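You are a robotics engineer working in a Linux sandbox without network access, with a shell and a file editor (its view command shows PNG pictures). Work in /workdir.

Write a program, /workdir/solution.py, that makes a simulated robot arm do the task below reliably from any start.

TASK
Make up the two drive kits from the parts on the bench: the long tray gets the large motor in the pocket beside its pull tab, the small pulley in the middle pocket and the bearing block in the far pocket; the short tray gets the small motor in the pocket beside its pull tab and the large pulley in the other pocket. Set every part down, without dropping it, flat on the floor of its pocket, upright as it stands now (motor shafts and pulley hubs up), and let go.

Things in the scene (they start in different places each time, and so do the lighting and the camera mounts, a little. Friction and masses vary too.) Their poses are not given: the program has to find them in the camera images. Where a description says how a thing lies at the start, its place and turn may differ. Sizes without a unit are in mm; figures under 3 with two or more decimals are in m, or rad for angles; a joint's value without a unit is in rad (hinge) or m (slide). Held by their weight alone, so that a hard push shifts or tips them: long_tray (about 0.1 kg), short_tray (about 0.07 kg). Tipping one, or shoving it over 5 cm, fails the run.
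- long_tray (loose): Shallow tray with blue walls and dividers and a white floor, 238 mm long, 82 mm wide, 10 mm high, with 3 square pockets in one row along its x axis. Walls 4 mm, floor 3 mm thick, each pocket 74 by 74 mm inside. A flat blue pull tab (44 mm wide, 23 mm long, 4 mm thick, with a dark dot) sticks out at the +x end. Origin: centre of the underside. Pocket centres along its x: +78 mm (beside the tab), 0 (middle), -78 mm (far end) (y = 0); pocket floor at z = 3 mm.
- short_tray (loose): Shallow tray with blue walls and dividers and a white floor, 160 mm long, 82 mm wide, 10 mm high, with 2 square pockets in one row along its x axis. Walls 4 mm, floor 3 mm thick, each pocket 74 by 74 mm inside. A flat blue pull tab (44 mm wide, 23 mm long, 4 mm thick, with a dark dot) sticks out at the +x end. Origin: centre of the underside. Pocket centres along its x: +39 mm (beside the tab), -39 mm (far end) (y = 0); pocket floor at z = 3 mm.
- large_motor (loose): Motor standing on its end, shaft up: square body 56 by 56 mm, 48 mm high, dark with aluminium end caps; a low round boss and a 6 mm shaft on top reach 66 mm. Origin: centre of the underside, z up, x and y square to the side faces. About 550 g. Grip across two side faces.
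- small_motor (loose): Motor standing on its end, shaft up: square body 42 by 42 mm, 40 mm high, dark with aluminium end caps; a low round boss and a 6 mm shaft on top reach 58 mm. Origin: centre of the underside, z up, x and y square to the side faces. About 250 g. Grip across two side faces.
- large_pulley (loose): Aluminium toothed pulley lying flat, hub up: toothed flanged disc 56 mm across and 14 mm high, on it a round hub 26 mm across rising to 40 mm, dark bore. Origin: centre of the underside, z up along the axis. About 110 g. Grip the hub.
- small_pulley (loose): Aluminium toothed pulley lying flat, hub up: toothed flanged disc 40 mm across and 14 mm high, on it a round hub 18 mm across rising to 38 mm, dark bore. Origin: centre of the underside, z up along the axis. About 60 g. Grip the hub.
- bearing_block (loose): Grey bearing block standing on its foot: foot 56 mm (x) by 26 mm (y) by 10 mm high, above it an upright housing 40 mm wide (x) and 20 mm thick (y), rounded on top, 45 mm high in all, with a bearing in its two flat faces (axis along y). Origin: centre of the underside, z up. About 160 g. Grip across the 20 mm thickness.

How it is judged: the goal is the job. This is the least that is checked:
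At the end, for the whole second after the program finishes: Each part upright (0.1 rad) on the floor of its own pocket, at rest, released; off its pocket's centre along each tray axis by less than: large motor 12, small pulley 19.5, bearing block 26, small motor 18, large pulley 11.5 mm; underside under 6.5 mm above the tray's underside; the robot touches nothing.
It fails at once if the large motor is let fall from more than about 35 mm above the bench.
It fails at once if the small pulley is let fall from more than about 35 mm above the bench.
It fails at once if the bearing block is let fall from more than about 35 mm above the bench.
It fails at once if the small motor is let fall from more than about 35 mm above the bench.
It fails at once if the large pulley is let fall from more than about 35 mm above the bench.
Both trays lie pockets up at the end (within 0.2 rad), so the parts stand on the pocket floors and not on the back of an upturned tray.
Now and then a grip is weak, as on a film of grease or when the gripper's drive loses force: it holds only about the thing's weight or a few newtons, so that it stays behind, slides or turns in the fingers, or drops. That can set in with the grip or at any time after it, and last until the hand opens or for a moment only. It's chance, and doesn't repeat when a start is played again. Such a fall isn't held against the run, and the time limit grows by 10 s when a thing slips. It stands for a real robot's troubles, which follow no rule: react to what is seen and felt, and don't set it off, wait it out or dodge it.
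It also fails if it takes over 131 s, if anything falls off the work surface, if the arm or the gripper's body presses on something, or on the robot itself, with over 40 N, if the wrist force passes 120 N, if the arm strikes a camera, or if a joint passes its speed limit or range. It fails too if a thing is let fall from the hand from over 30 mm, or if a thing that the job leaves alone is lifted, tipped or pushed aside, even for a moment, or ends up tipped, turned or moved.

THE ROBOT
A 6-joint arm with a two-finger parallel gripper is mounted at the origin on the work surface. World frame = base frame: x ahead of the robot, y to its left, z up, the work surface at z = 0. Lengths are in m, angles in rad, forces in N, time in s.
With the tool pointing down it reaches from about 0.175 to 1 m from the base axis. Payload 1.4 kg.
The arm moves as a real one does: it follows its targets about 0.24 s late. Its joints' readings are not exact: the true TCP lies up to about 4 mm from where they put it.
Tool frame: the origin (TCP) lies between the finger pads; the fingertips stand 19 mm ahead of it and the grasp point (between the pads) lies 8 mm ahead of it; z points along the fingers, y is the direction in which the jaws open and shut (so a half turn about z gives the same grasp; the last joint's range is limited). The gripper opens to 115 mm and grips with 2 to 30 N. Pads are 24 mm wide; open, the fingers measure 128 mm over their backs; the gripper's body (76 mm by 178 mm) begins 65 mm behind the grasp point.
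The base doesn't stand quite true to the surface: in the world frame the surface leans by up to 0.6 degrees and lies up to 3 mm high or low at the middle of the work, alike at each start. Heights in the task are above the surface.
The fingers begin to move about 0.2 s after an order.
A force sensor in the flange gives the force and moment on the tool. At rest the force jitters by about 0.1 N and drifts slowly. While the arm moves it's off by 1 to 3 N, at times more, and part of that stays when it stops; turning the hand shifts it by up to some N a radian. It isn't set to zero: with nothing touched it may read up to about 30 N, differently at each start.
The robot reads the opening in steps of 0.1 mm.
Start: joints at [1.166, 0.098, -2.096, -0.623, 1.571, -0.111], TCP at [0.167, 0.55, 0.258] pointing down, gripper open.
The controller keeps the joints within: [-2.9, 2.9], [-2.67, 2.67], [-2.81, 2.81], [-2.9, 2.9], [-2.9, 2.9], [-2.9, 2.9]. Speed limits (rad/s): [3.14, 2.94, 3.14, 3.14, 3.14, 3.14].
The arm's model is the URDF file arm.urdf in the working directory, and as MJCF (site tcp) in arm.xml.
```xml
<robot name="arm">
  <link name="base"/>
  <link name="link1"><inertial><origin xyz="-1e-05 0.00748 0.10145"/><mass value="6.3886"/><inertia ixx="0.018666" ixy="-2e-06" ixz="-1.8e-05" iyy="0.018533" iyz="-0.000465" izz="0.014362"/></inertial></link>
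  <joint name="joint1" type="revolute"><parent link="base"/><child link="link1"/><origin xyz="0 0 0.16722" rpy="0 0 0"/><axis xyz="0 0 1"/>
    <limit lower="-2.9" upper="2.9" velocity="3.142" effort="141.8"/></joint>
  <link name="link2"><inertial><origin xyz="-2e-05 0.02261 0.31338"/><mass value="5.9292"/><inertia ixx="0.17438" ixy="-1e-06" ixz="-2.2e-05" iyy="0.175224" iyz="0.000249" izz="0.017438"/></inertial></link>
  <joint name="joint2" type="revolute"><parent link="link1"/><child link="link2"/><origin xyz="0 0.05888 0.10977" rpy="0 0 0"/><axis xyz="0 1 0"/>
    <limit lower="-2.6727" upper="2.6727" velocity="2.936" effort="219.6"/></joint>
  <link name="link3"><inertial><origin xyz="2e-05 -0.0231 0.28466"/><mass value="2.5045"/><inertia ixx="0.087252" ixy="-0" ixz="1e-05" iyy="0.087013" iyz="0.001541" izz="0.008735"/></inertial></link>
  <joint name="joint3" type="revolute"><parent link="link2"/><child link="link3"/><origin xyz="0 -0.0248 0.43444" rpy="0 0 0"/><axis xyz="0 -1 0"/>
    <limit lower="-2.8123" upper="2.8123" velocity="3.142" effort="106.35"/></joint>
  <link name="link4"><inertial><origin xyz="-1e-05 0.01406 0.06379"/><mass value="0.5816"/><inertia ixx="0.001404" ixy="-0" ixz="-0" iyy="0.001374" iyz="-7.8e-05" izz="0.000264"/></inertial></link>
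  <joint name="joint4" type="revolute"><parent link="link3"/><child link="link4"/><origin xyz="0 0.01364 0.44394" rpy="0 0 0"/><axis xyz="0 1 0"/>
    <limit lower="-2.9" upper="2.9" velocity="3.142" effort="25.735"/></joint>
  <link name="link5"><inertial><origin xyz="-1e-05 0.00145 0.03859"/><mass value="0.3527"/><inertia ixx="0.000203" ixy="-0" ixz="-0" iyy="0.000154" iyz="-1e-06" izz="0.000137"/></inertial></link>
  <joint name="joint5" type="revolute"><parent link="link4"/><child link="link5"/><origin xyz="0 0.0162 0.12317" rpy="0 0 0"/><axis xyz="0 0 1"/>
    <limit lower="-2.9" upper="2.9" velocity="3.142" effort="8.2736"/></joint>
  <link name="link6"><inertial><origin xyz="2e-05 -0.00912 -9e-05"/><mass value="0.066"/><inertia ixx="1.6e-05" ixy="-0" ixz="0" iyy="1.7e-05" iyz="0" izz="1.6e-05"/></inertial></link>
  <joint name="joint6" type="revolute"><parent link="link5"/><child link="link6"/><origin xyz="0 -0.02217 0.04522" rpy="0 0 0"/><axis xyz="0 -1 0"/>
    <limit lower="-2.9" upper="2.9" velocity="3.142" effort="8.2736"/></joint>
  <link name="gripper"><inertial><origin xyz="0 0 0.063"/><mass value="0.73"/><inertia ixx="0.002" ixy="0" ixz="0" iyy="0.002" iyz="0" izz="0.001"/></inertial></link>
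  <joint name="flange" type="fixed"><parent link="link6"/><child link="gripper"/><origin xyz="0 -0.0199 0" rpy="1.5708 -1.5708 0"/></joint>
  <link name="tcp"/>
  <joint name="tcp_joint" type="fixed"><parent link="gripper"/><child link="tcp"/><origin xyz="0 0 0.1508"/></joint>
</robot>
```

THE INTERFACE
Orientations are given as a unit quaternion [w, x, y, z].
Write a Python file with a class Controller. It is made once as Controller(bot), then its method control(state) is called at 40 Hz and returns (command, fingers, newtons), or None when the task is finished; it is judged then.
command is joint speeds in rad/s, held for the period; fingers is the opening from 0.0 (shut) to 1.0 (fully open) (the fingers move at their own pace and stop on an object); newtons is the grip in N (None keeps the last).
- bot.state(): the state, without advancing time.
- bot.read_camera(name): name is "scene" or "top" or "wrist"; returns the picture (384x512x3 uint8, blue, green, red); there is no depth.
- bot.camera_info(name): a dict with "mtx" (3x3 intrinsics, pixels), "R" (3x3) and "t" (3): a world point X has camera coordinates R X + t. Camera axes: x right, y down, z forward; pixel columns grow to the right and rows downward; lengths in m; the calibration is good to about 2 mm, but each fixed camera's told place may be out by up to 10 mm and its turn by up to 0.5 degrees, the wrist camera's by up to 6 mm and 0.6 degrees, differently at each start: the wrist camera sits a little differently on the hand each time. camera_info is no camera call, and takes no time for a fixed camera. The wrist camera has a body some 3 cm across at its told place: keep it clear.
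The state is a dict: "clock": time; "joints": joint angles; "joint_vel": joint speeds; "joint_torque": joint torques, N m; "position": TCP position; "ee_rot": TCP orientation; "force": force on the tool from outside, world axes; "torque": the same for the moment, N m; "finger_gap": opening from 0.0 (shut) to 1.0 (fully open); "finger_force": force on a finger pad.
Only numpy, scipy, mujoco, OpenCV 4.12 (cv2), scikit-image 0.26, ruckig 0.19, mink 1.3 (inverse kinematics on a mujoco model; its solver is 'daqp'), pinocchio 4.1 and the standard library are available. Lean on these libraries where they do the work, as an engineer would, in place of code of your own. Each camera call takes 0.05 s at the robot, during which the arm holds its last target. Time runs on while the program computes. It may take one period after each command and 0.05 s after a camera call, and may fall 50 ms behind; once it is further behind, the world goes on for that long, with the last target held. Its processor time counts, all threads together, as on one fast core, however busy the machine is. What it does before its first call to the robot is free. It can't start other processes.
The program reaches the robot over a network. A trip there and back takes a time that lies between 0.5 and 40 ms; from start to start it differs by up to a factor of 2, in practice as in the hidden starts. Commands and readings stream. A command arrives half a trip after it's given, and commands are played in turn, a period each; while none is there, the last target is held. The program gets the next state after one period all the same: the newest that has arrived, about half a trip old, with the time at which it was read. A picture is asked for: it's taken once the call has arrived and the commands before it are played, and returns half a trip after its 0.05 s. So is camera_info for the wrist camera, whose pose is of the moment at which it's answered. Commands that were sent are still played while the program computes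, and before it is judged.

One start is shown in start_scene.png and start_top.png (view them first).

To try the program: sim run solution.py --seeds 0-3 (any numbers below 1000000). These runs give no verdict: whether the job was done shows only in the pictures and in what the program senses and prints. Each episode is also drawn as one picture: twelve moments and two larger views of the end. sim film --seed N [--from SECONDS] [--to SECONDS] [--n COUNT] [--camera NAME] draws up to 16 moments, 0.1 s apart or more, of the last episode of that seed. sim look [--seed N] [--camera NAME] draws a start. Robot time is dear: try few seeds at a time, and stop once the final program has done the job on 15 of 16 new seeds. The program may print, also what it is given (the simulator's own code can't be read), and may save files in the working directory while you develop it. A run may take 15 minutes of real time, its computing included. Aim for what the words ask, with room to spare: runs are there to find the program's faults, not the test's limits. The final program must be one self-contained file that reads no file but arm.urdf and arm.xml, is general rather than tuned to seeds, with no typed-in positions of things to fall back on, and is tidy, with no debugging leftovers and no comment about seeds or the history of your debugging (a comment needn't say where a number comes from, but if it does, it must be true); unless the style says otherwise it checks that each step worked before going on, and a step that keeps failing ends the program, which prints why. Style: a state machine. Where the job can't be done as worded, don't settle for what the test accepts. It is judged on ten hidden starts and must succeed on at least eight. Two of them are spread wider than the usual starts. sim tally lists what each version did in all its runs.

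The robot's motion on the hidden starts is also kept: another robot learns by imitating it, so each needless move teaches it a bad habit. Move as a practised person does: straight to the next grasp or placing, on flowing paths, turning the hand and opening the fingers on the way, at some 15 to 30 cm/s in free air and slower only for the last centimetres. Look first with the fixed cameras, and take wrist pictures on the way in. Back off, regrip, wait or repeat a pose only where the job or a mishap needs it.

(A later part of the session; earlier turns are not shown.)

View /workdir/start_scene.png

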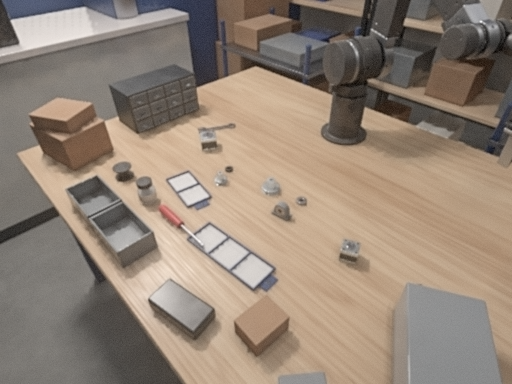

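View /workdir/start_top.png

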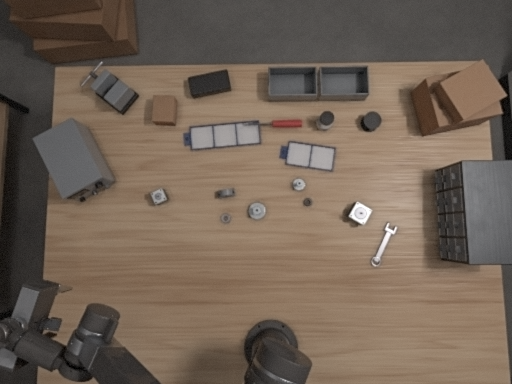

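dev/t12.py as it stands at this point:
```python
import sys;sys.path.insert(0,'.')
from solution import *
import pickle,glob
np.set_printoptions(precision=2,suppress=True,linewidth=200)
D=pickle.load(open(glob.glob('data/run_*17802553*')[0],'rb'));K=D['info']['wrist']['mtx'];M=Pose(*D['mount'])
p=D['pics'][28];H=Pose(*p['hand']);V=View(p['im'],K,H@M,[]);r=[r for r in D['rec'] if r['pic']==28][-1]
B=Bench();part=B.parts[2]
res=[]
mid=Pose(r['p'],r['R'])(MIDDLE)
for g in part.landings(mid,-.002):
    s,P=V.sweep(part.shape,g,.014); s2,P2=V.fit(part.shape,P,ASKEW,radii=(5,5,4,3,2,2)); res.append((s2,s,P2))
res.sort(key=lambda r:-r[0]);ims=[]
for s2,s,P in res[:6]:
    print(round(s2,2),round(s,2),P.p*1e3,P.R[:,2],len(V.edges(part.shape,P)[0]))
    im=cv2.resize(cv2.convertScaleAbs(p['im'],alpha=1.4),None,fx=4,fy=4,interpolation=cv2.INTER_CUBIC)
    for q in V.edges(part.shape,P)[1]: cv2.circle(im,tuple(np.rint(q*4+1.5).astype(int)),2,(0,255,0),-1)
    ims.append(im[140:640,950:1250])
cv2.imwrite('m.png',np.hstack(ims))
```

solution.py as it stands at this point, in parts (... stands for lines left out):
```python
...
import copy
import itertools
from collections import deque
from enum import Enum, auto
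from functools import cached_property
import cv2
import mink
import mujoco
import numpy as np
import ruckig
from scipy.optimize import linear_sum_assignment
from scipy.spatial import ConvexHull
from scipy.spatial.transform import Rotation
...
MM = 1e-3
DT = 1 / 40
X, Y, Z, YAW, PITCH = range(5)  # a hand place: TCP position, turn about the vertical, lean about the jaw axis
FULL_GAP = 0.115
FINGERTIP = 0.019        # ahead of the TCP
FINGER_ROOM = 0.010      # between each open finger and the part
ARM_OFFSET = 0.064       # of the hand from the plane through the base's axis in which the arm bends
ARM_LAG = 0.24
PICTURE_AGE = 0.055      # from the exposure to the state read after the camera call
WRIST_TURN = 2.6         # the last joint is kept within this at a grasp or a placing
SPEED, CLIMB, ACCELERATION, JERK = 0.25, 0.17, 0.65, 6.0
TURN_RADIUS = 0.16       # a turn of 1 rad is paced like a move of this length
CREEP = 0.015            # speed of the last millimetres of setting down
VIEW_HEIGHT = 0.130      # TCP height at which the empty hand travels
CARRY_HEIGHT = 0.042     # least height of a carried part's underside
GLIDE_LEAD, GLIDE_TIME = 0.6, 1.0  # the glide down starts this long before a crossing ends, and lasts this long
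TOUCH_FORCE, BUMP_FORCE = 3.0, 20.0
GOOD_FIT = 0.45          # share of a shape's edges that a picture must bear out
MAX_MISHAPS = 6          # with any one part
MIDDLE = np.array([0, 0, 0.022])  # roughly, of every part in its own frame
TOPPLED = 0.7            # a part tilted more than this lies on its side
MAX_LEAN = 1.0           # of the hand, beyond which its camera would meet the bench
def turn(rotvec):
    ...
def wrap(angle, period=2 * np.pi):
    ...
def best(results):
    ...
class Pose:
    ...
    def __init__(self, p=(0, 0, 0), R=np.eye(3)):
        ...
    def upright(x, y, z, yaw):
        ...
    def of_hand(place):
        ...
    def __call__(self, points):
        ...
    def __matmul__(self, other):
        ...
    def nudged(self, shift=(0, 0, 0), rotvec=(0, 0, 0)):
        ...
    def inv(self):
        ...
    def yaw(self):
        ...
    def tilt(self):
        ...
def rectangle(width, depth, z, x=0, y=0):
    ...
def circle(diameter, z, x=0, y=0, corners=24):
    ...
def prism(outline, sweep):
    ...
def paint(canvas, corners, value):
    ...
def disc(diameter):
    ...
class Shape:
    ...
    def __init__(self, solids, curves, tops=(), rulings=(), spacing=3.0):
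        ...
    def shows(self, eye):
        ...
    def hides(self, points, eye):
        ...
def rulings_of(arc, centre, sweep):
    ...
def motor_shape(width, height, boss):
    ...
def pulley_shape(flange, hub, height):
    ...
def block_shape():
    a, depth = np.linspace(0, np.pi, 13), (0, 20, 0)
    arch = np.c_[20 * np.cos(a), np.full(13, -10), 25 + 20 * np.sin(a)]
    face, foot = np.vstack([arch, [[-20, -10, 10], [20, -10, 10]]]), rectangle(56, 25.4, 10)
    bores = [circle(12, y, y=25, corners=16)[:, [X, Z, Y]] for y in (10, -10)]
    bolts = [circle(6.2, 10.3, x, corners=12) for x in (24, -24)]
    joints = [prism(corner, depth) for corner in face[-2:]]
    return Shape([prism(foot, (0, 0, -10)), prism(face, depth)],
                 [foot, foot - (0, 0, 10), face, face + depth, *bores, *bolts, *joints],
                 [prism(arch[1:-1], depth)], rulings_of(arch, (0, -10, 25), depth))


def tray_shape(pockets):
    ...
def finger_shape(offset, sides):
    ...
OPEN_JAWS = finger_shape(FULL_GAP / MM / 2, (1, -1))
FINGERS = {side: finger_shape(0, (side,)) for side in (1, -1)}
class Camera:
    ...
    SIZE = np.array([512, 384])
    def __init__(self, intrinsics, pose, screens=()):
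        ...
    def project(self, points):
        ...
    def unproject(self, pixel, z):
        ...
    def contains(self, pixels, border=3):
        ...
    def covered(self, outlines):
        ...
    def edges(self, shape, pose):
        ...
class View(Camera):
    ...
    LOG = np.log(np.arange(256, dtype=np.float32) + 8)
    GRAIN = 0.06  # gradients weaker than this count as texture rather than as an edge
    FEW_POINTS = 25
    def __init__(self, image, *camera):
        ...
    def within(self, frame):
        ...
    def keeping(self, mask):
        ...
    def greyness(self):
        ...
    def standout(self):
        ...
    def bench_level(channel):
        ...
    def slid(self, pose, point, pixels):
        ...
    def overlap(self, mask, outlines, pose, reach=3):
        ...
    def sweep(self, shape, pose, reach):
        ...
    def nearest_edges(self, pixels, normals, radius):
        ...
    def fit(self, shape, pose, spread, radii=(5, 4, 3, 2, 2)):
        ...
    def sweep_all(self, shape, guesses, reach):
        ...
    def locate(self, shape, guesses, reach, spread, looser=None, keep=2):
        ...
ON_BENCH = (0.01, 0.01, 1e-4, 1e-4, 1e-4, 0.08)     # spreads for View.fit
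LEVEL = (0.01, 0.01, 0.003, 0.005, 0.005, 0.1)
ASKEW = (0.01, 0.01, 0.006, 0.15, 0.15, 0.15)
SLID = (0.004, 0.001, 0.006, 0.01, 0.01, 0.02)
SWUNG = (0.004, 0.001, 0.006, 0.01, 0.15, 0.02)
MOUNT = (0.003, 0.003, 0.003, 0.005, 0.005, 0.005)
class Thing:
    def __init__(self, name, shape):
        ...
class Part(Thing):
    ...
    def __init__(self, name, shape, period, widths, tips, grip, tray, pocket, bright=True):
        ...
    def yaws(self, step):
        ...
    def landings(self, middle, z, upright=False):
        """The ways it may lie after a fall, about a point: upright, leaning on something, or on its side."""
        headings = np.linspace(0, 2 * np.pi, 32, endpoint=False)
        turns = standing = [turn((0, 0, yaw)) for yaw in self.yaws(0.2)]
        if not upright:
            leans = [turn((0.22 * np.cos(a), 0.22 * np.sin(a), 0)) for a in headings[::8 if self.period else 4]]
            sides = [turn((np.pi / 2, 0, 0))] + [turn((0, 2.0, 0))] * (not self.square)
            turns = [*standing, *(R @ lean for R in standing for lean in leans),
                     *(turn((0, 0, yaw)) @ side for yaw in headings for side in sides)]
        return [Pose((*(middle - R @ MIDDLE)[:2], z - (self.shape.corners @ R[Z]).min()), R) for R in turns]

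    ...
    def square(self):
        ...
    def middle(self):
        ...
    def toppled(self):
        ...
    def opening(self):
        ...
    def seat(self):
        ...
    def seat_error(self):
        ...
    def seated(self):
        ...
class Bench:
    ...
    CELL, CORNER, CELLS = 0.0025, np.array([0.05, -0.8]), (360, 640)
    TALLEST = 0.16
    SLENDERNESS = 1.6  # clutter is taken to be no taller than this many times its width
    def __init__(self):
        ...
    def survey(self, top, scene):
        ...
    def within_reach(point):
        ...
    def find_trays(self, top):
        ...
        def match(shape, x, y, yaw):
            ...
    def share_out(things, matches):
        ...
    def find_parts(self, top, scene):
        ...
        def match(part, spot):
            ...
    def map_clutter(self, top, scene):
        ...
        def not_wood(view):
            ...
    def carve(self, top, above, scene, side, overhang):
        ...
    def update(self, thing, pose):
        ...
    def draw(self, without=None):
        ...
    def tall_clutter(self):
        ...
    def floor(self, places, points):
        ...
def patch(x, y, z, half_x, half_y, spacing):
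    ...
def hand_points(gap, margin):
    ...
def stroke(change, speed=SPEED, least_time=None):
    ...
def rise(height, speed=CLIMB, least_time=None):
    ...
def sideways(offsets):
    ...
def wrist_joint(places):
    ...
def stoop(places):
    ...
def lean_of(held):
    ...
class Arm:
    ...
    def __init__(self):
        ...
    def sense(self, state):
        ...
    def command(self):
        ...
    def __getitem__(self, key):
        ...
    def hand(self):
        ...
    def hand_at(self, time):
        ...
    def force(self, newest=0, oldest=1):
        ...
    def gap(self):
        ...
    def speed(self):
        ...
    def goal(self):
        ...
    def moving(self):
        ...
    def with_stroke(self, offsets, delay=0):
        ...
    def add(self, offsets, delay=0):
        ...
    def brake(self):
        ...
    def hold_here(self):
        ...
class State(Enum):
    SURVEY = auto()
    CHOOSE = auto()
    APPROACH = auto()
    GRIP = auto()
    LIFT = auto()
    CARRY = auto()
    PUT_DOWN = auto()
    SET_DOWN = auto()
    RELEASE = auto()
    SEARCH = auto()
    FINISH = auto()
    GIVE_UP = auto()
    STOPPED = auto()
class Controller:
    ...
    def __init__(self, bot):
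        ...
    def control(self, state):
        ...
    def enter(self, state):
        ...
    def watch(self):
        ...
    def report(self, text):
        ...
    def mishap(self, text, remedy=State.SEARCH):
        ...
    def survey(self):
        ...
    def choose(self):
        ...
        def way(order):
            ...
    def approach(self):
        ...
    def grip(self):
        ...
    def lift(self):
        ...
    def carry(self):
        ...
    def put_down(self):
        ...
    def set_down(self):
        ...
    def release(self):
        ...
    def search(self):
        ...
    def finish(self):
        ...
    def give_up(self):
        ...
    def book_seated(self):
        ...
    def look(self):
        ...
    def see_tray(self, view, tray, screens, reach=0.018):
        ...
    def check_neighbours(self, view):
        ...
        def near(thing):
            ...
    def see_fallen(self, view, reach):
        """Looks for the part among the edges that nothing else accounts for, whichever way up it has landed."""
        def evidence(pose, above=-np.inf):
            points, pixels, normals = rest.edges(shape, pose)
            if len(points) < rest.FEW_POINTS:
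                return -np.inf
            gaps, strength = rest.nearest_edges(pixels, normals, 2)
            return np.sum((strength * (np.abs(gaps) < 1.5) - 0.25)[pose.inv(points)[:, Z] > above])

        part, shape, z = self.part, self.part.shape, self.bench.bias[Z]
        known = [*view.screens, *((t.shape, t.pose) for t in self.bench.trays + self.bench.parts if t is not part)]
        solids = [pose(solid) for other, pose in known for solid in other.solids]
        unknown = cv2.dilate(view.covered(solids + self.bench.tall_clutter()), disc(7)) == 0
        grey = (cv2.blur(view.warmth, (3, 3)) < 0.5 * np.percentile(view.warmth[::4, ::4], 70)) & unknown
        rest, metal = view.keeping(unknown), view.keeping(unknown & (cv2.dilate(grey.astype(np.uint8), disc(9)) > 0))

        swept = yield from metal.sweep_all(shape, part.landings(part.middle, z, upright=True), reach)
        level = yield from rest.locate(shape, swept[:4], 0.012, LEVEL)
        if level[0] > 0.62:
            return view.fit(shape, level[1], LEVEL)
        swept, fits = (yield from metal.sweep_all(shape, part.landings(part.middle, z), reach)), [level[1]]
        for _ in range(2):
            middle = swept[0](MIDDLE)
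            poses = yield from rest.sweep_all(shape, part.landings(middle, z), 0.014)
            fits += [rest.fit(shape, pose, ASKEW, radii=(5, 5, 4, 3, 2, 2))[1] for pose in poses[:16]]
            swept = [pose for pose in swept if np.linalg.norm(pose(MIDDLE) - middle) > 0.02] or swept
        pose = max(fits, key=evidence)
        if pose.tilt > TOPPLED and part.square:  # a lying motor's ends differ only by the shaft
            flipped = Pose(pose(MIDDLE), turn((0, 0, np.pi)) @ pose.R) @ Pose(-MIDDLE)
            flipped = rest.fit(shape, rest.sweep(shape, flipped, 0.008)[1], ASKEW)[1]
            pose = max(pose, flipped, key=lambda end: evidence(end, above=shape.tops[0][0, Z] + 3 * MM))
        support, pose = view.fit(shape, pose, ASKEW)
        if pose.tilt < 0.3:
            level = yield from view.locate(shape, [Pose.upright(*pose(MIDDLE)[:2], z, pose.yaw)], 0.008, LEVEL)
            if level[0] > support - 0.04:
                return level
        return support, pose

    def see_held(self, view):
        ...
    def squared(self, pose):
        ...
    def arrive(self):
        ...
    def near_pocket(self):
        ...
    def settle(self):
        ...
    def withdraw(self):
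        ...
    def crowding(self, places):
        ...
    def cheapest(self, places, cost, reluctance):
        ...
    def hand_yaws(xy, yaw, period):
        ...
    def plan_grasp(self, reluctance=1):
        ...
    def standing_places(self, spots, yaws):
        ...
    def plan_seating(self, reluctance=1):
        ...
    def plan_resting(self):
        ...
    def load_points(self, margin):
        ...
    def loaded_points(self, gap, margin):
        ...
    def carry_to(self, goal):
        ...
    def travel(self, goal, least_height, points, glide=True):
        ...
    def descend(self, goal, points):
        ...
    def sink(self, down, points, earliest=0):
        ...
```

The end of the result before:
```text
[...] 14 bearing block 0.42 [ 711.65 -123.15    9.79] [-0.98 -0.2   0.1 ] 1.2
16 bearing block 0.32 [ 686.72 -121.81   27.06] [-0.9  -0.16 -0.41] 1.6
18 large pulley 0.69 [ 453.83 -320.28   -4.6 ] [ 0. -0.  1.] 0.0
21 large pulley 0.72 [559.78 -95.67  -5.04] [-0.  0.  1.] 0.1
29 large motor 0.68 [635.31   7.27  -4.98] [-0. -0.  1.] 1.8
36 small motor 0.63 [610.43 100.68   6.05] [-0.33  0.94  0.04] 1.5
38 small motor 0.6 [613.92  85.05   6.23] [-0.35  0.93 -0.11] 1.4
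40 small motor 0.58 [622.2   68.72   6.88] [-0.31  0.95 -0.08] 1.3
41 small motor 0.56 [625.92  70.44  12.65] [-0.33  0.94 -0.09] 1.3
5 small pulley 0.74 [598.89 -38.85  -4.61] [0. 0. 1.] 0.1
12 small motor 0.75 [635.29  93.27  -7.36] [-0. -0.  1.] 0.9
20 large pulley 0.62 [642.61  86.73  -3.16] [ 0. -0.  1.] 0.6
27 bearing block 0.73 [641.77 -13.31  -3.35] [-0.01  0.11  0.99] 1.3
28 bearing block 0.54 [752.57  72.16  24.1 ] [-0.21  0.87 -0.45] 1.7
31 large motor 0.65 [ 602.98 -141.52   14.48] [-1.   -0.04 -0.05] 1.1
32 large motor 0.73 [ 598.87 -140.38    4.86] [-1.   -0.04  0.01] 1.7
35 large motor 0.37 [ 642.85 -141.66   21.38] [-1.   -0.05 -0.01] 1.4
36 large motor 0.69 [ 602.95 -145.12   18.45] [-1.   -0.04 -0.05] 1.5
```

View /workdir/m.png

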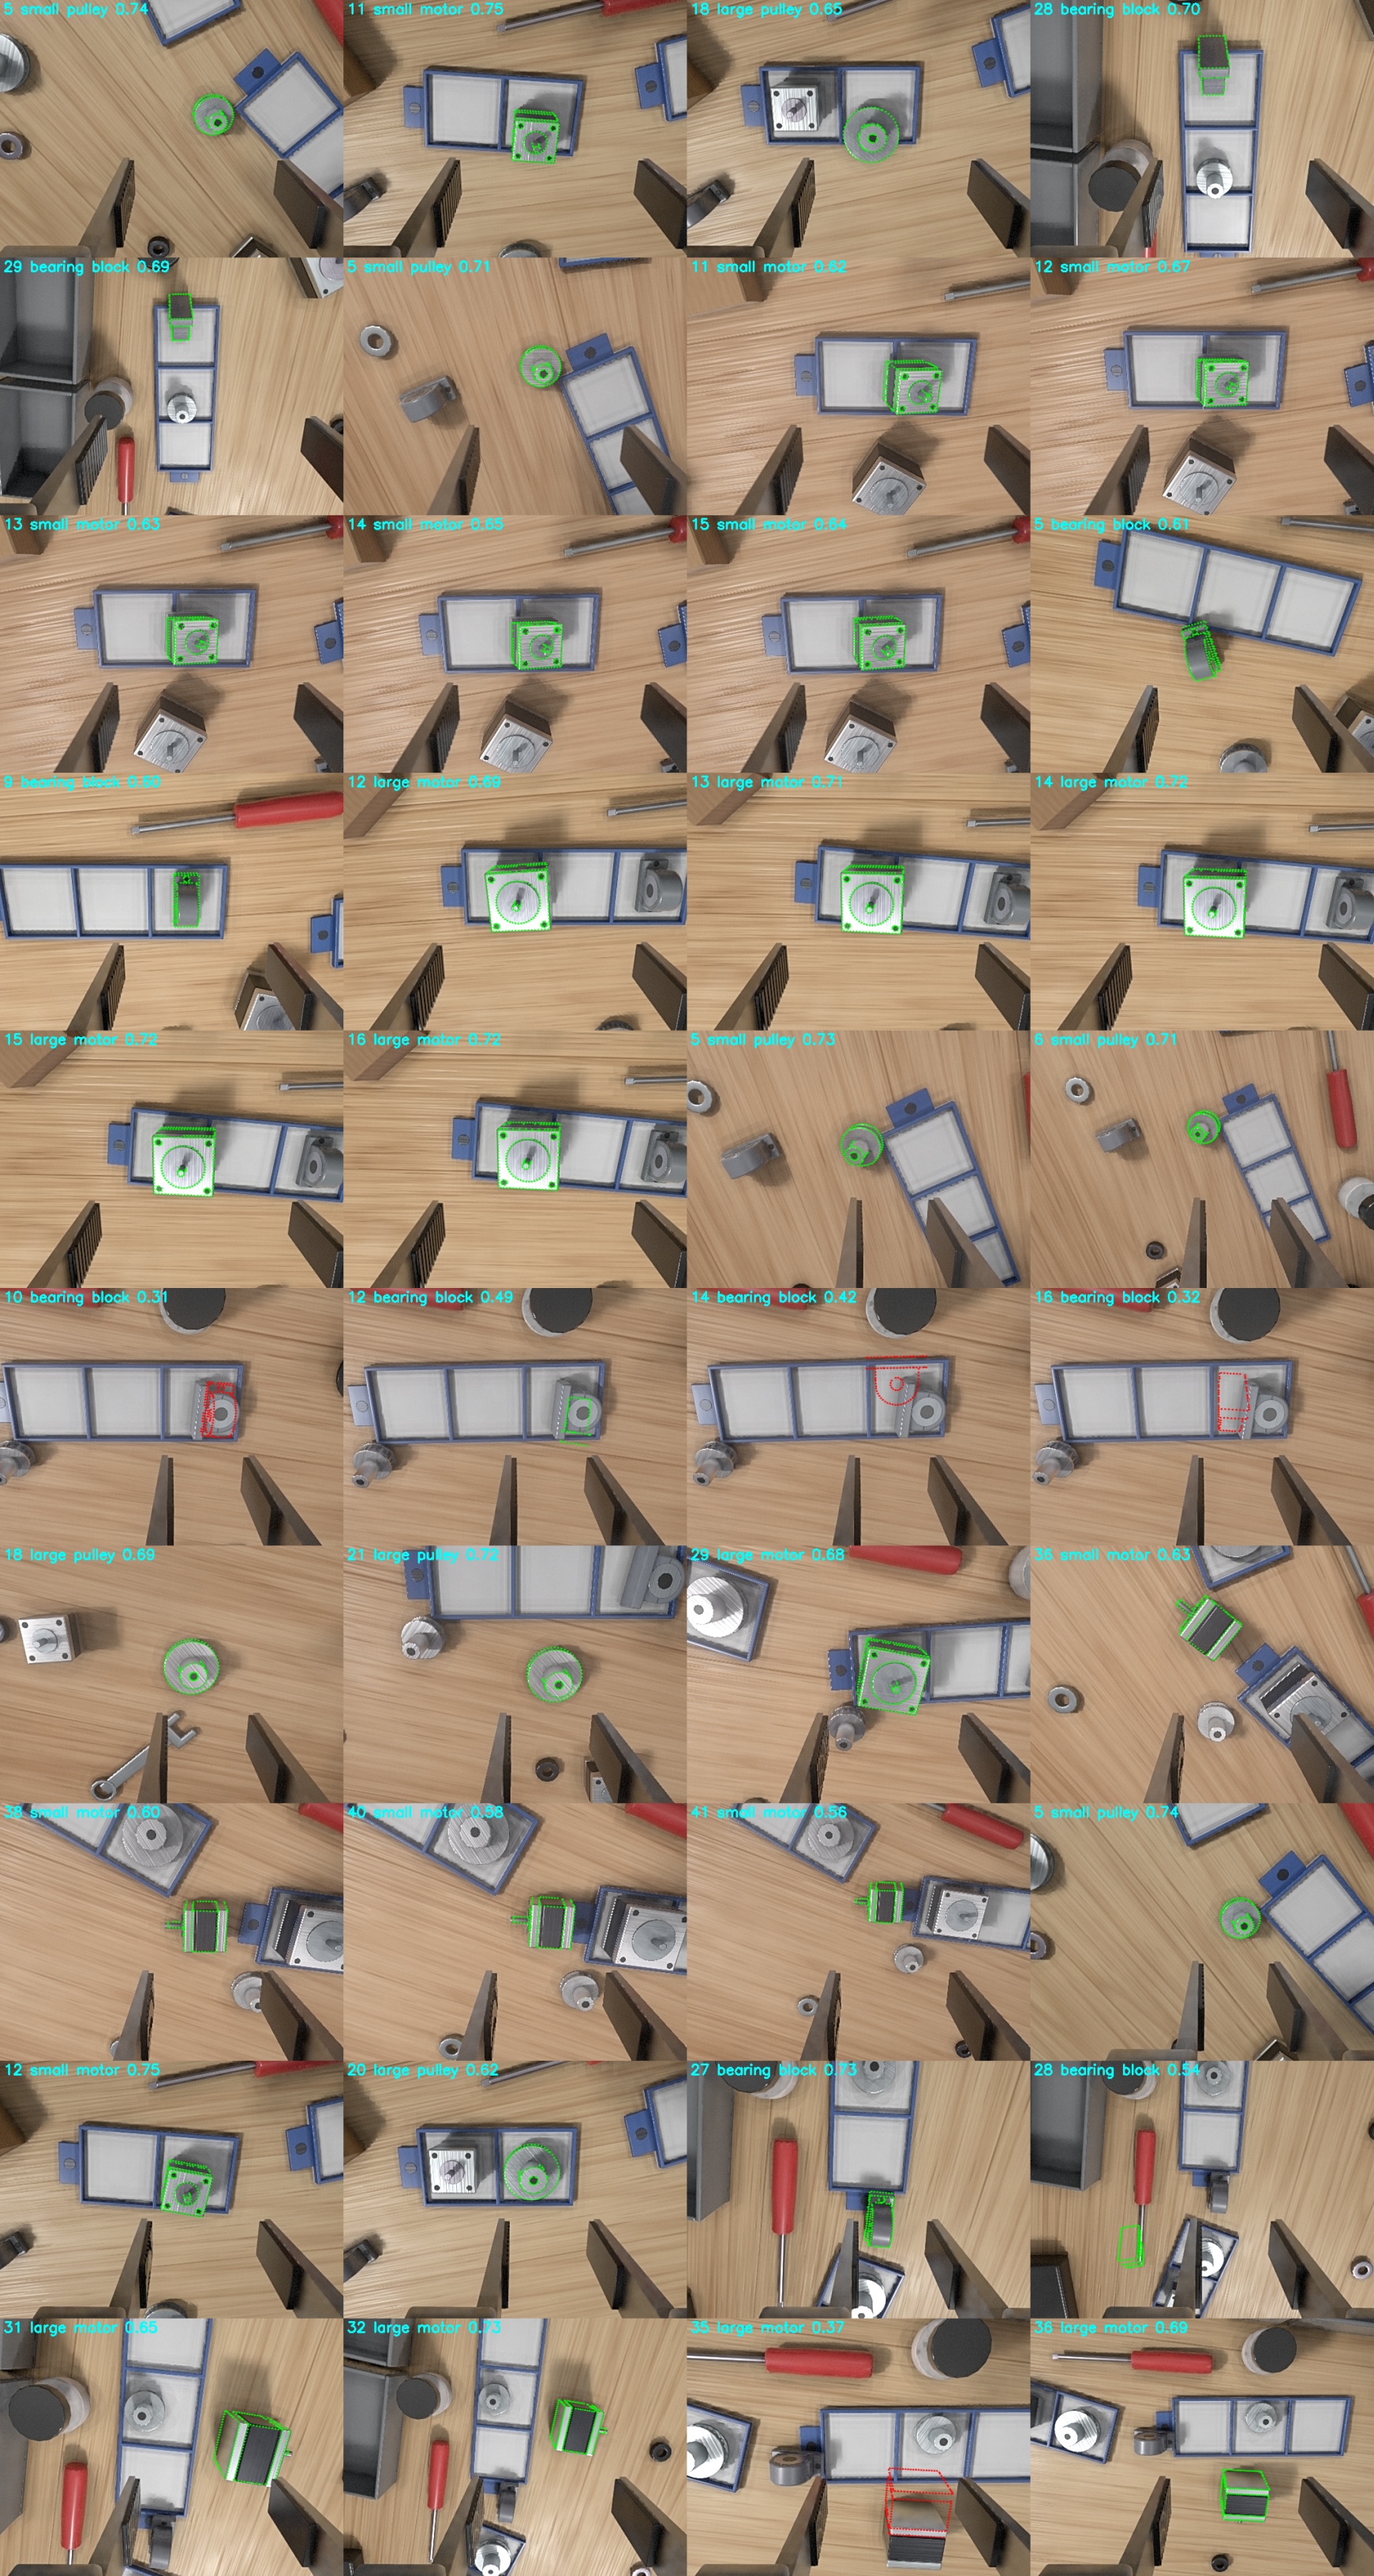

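```bash
cd /workdir && python - <<'E'
s=open('solution.py').read()
def rep(a,b):
    global s
    assert s.count(a)==1,(s.count(a),a)
    s=s.replace(a,b)
rep("""            sides = [turn((np.pi / 2, 0, 0))] + [turn((0, 2.0, 0))] * (not self.square)
""","""            sides = [turn((np.pi / 2, 0, 0))] + [turn((1.25, 0, 0)), turn((0, 2.0, 0))] * (not self.square)
""")
rep("bores = [circle(12, y, y=25, corners=16)[:, [X, Z, Y]] for y in (10, -10)]","bores = [circle(ring, y, y=25, corners=16)[:, [X, Z, Y]] for y in (10, -10) for ring in (12, RING)]")
rep("MM = 1e-3\n","MM = 1e-3\nRING=30\n")
rep("""            if len(points) < rest.FEW_POINTS:
                return -np.inf
""","""            if len(points) < rest.FEW_POINTS or grey[rest.covered(map(pose, shape.solids)) > 0].mean() < 0.3:
                return -np.inf
""")
rep("""        grey = (cv2.blur(view.warmth, (3, 3)) < 0.5 * np.percentile(view.warmth[::4, ::4], 70)) & unknown
        rest, metal = view.keeping(unknown), view.keeping(unknown & (cv2.dilate(grey.astype(np.uint8), disc(9)) > 0))
""","""        grey = cv2.blur(view.warmth, (3, 3)) < 0.5 * np.percentile(view.warmth[::4, ::4], 70)
        rest = view.keeping(unknown)
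        metal = view.keeping(unknown & (cv2.dilate((grey & unknown).astype(np.uint8), disc(9)) > 0))
""")
open('solution.py','w').write(s)
E
cat > dev/t12.py <<'E'
import sys;sys.path.insert(0,'.')
import solution as S
from solution import *
import pickle,glob
np.set_printoptions(precision=2,suppress=True,linewidth=200)
D=pickle.load(open(glob.glob('data/run_*16917903*')[0],'rb'));K=D['info']['wrist']['mtx'];M=Pose(*D['mount'])
p=D['pics'][12];H=Pose(*p['hand']);V=View(p['im'],K,H@M,[]);r=[r for r in D['rec'] if r['pic']==12][-1]
B=Bench();part=B.parts[2]
res=[]
mid=V.unproject((345,185),.02)
for g in part.landings(mid,-.002):
    s,P=V.sweep(part.shape,g,.014); s2,P2=V.fit(part.shape,P,ASKEW,radii=(5,5,4,3,2,2)); res.append((s2,s,P2))
res=[r for r in res if abs(r[2].R[2,1])>.7]
res.sort(key=lambda r:-r[0]);ims=[]
for s2,s,P in res[:4]:
    print(round(s2,2),round(s,2),P.p*1e3,P.R[:,2],len(V.edges(part.shape,P)[0]))
    im=cv2.resize(cv2.convertScaleAbs(p['im'],alpha=1.4),None,fx=4,fy=4,interpolation=cv2.INTER_CUBIC)
    for q in V.edges(part.shape,P)[1]: cv2.circle(im,tuple(np.rint(q*4+1.5).astype(int)),2,(0,255,0),-1)
    ims.append(im[450:1000,1150:1620])
cv2.imwrite('m.png',np.hstack(ims))
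E
OMP_NUM_THREADS=1 python dev/t12.py
```

View /workdir/m.png

```text
0.54 0.27 [ 659.17 -136.02    9.07] [ 0.1  -0.99 -0.04] 155
0.48 0.27 [ 658.41 -136.21    8.98] [ 0.11 -0.99 -0.05] 155
0.46 0.27 [ 658.53 -138.04   10.9 ] [ 0.08 -0.97  0.22] 131
0.39 0.23 [ 663.05 -136.12    9.72] [-0.08 -0.99 -0.09] 149
```

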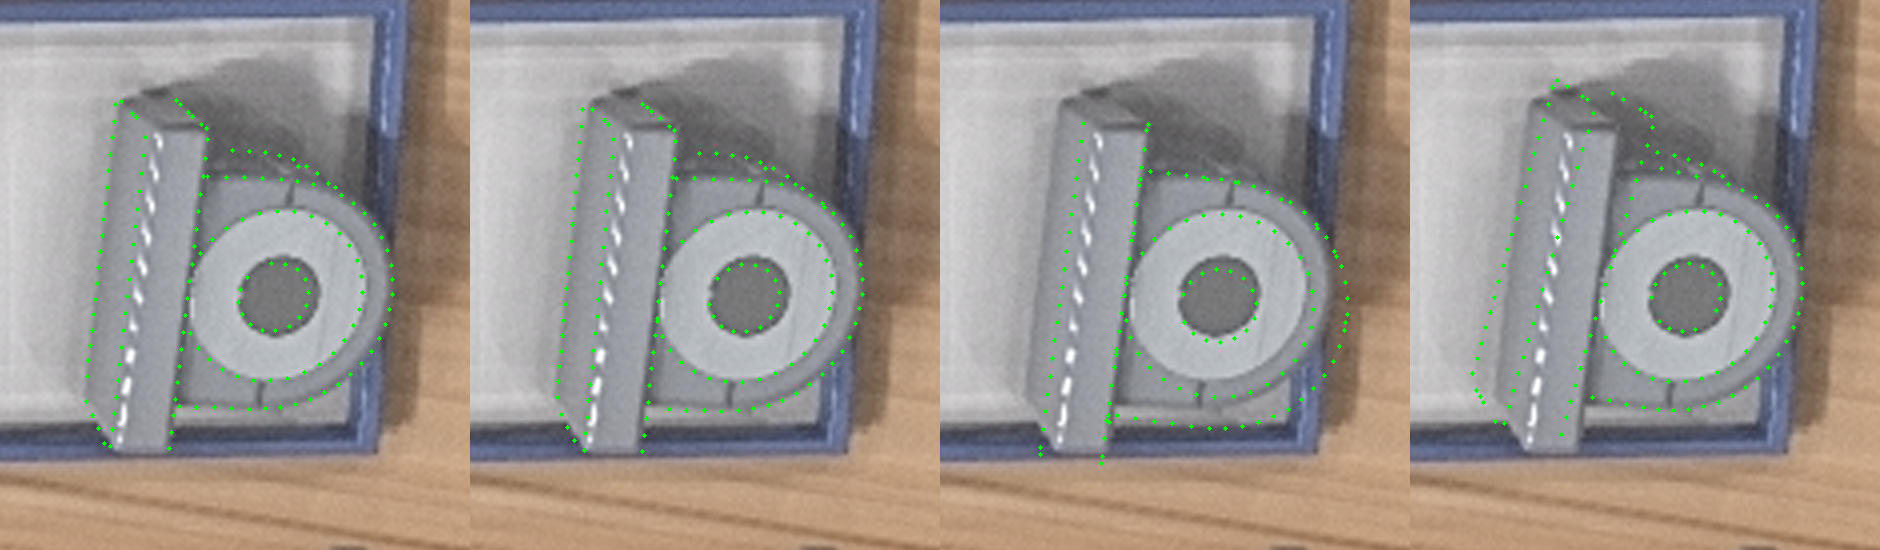

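```bash
cd /workdir && python - <<'E'
s=open('solution.py').read()
def rep(a,b):
    global s
    assert s.count(a)==1,(s.count(a),a)
    s=s.replace(a,b)
rep("[turn((1.25, 0, 0)), turn((0, 2.0, 0))]","[turn((0, 2.0, 0))]")
rep("bores = [circle(ring, y, y=25, corners=16)[:, [X, Z, Y]] for y in (10, -10) for ring in (12, RING)]","bores = [circle(ring, side, y=25, corners=16)[:, [X, Z, Y]] for side in (10.7, -10.7) for ring in (13, 30)]")
rep("RING=30\n","")
open('solution.py','w').write(s)
E
cat > dev/t13.py <<'E'
import sys;sys.path.insert(0,'.');sys.path.insert(0,'dev')
from solution import *
import v1,pickle,glob
np.set_printoptions(precision=1,suppress=True,linewidth=200)
new,old=block_shape(),v1.block_shape()
for f in sorted(glob.glob('data/run_1[56]*')):
  D=pickle.load(open(f,'rb'));K=D['info']['wrist']['mtx'];out=[]
  for r in D['rec']:
    if r['name']!='bearing block' or r['support']<.45:continue
    p=D['pics'][r['pic']]
    if p['state'] not in('APPROACH','RELEASE','LIFT'):continue
    if 'hand' not in p: continue
    H=Pose(*p['hand']) if p['state']!='LIFT' else Pose()
    V=View(p['im'],K,Pose(*r['cam']),[(s,H@Pose((0,k*p['st']['finger_gap']*.115/2,0))) for k,s in FINGERS.items()])
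    a,b=(V.fit(s,Pose(r['p'],r['R']),LEVEL if p['state']!='LIFT' else SLID) for s in(old,new))
    out.append(f"{p['state'][:3]} {a[0]:.2f}>{b[0]:.2f} d{np.linalg.norm(a[1].p-b[1].p)*1e3:.1f}")
  print(f[9:17],out)
E
OMP_NUM_THREADS=1 python dev/t13.py; OMP_NUM_THREADS=1 python dev/t11.py 17802553 17802573 16917903 16917906 | grep -E "block|large motor"
```

```text
15599911 ['APP 0.63>0.65 d0.1', 'LIF 0.69>0.70 d0.0', 'REL 0.47>0.48 d0.1', 'APP 0.49>0.50 d0.1', 'LIF 0.56>0.56 d0.0', 'REL 0.61>0.63 d0.1']
15831734 ['APP 0.65>0.66 d0.1', 'LIF 0.69>0.69 d0.0', 'REL 0.68>0.70 d0.1', 'APP 0.57>0.58 d0.1', 'LIF 0.66>0.66 d0.1', 'REL 0.57>0.55 d0.1']
15831735 ['APP 0.72>0.70 d0.1', 'LIF 0.63>0.62 d0.1', 'REL 0.74>0.74 d0.1']
15831814 ['APP 0.68>0.61 d0.4', 'LIF 0.81>0.81 d0.0', 'REL 0.69>0.69 d0.0', 'APP 0.65>0.66 d0.1', 'LIF 0.63>0.62 d0.0', 'REL 0.73>0.73 d0.1', 'APP 0.66>0.66 d0.0', 'LIF 0.64>0.65 d0.1', 'REL 0.70>0.70 d0.0', 'APP 0.65>0.66 d0.0', 'LIF 0.64>0.63 d0.0', 'REL 0.71>0.72 d0.0', 'APP 0.65>0.64 d0.1', 'LIF 0.61>0.61 d0.0', 'REL 0.64>0.64 d0.0']
15831859 ['APP 0.46>0.50 d0.5', 'LIF 0.66>0.63 d0.1', 'REL 0.63>0.63 d0.0']
16099413 ['APP 0.58>0.57 d0.2', 'LIF 0.57>0.59 d0.0', 'REL 0.60>0.60 d0.1']
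16099415 ['APP 0.62>0.59 d0.6', 'LIF 0.69>0.69 d0.1', 'REL 0.61>0.59 d0.2']
16099423 ['APP 0.63>0.62 d0.2', 'LIF 0.71>0.73 d0.2', 'REL 0.63>0.61 d0.1']
16099425 ['APP 0.60>0.58 d0.1', 'LIF 0.72>0.72 d0.0', 'REL 0.60>0.60 d0.1']
16330468 ['APP 0.59>0.58 d0.1', 'LIF 0.70>0.71 d0.1', 'REL 0.60>0.62 d0.3']
16330883 ['APP 0.76>0.75 d0.1', 'LIF 0.73>0.72 d0.0', 'REL 0.73>0.71 d0.0']
16330921 ['APP 0.66>0.65 d0.0', 'LIF 0.71>0.71 d0.0', 'REL 0.68>0.67 d0.0']
16331072 ['APP 0.69>0.69 d0.1', 'LIF 0.61>0.61 d0.2', 'REL 0.69>0.70 d0.0']
16917903 ['APP 0.67>0.65 d0.2', 'LIF 0.55>0.56 d0.1', 'APP 0.49>0.49 d0.0', 'APP 0.49>0.48 d0.0', 'APP 0.44>0.41 d0.1', 'APP 0.41>0.39 d0.0']
16917906 ['APP 0.67>0.67 d0.1', 'LIF 0.66>0.66 d0.0']
28 bearing block 0.72 [ 696.55 -272.19   22.99] [-0.11  0.88 -0.46] 1.2
29 bearing block 0.69 [ 695.31 -272.02   23.02] [-0.1   0.88 -0.47] 1.7
5 bearing block 0.59 [588.6  177.22  -1.7 ] [-0.18  0.01  0.98] 1.7
9 bearing block 0.59 [647.56  74.79  -2.62] [-0. -0.  1.] 1.3
12 large motor 0.69 [649.1  208.86  -6.99] [0.04 0.1  0.99] 1.3
13 large motor 0.71 [650.29 207.01  -5.12] [0.03 0.15 0.99] 1.2
14 large motor 0.72 [651.12 207.46  -4.44] [0.03 0.15 0.99] 1.3
15 large motor 0.72 [650.79 208.26  -4.33] [0.02 0.15 0.99] 1.3
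16 large motor 0.72 [650.2  207.89  -5.34] [0.04 0.15 0.99] 1.3
10 bearing block 0.53 [ 656.08 -135.57    8.48] [ 0.1  -0.99 -0.05] 1.6
12 bearing block 0.55 [ 658.89 -136.38    8.05] [ 0.1  -0.99 -0.05] 1.4
14 bearing block 0.43 [ 673.18 -114.68   -3.39] [-0.  0.  1.] 1.4
16 bearing block 0.6 [ 665.22 -138.87    8.24] [ 0.12 -0.99 -0.05] 1.3
29 large motor 0.68 [635.31   7.27  -4.98] [-0. -0.  1.] 1.3
27 bearing block 0.66 [641.45 -11.25  -3.97] [0. 0. 1.] 1.3
28 bearing block 0.65 [640.49 -11.52  -4.25] [-0.  0.  1.] 1.8
31 large motor 0.65 [ 602.98 -141.52   14.48] [-1.   -0.04 -0.05] 1.1
32 large motor 0.73 [ 598.87 -140.38    4.86] [-1.   -0.04  0.01] 1.6
35 large motor 0.37 [ 642.85 -141.66   21.38] [-1.   -0.05 -0.01] 1.1
36 large motor 0.69 [ 602.95 -145.12   18.45] [-1.   -0.04 -0.05] 1.6
```

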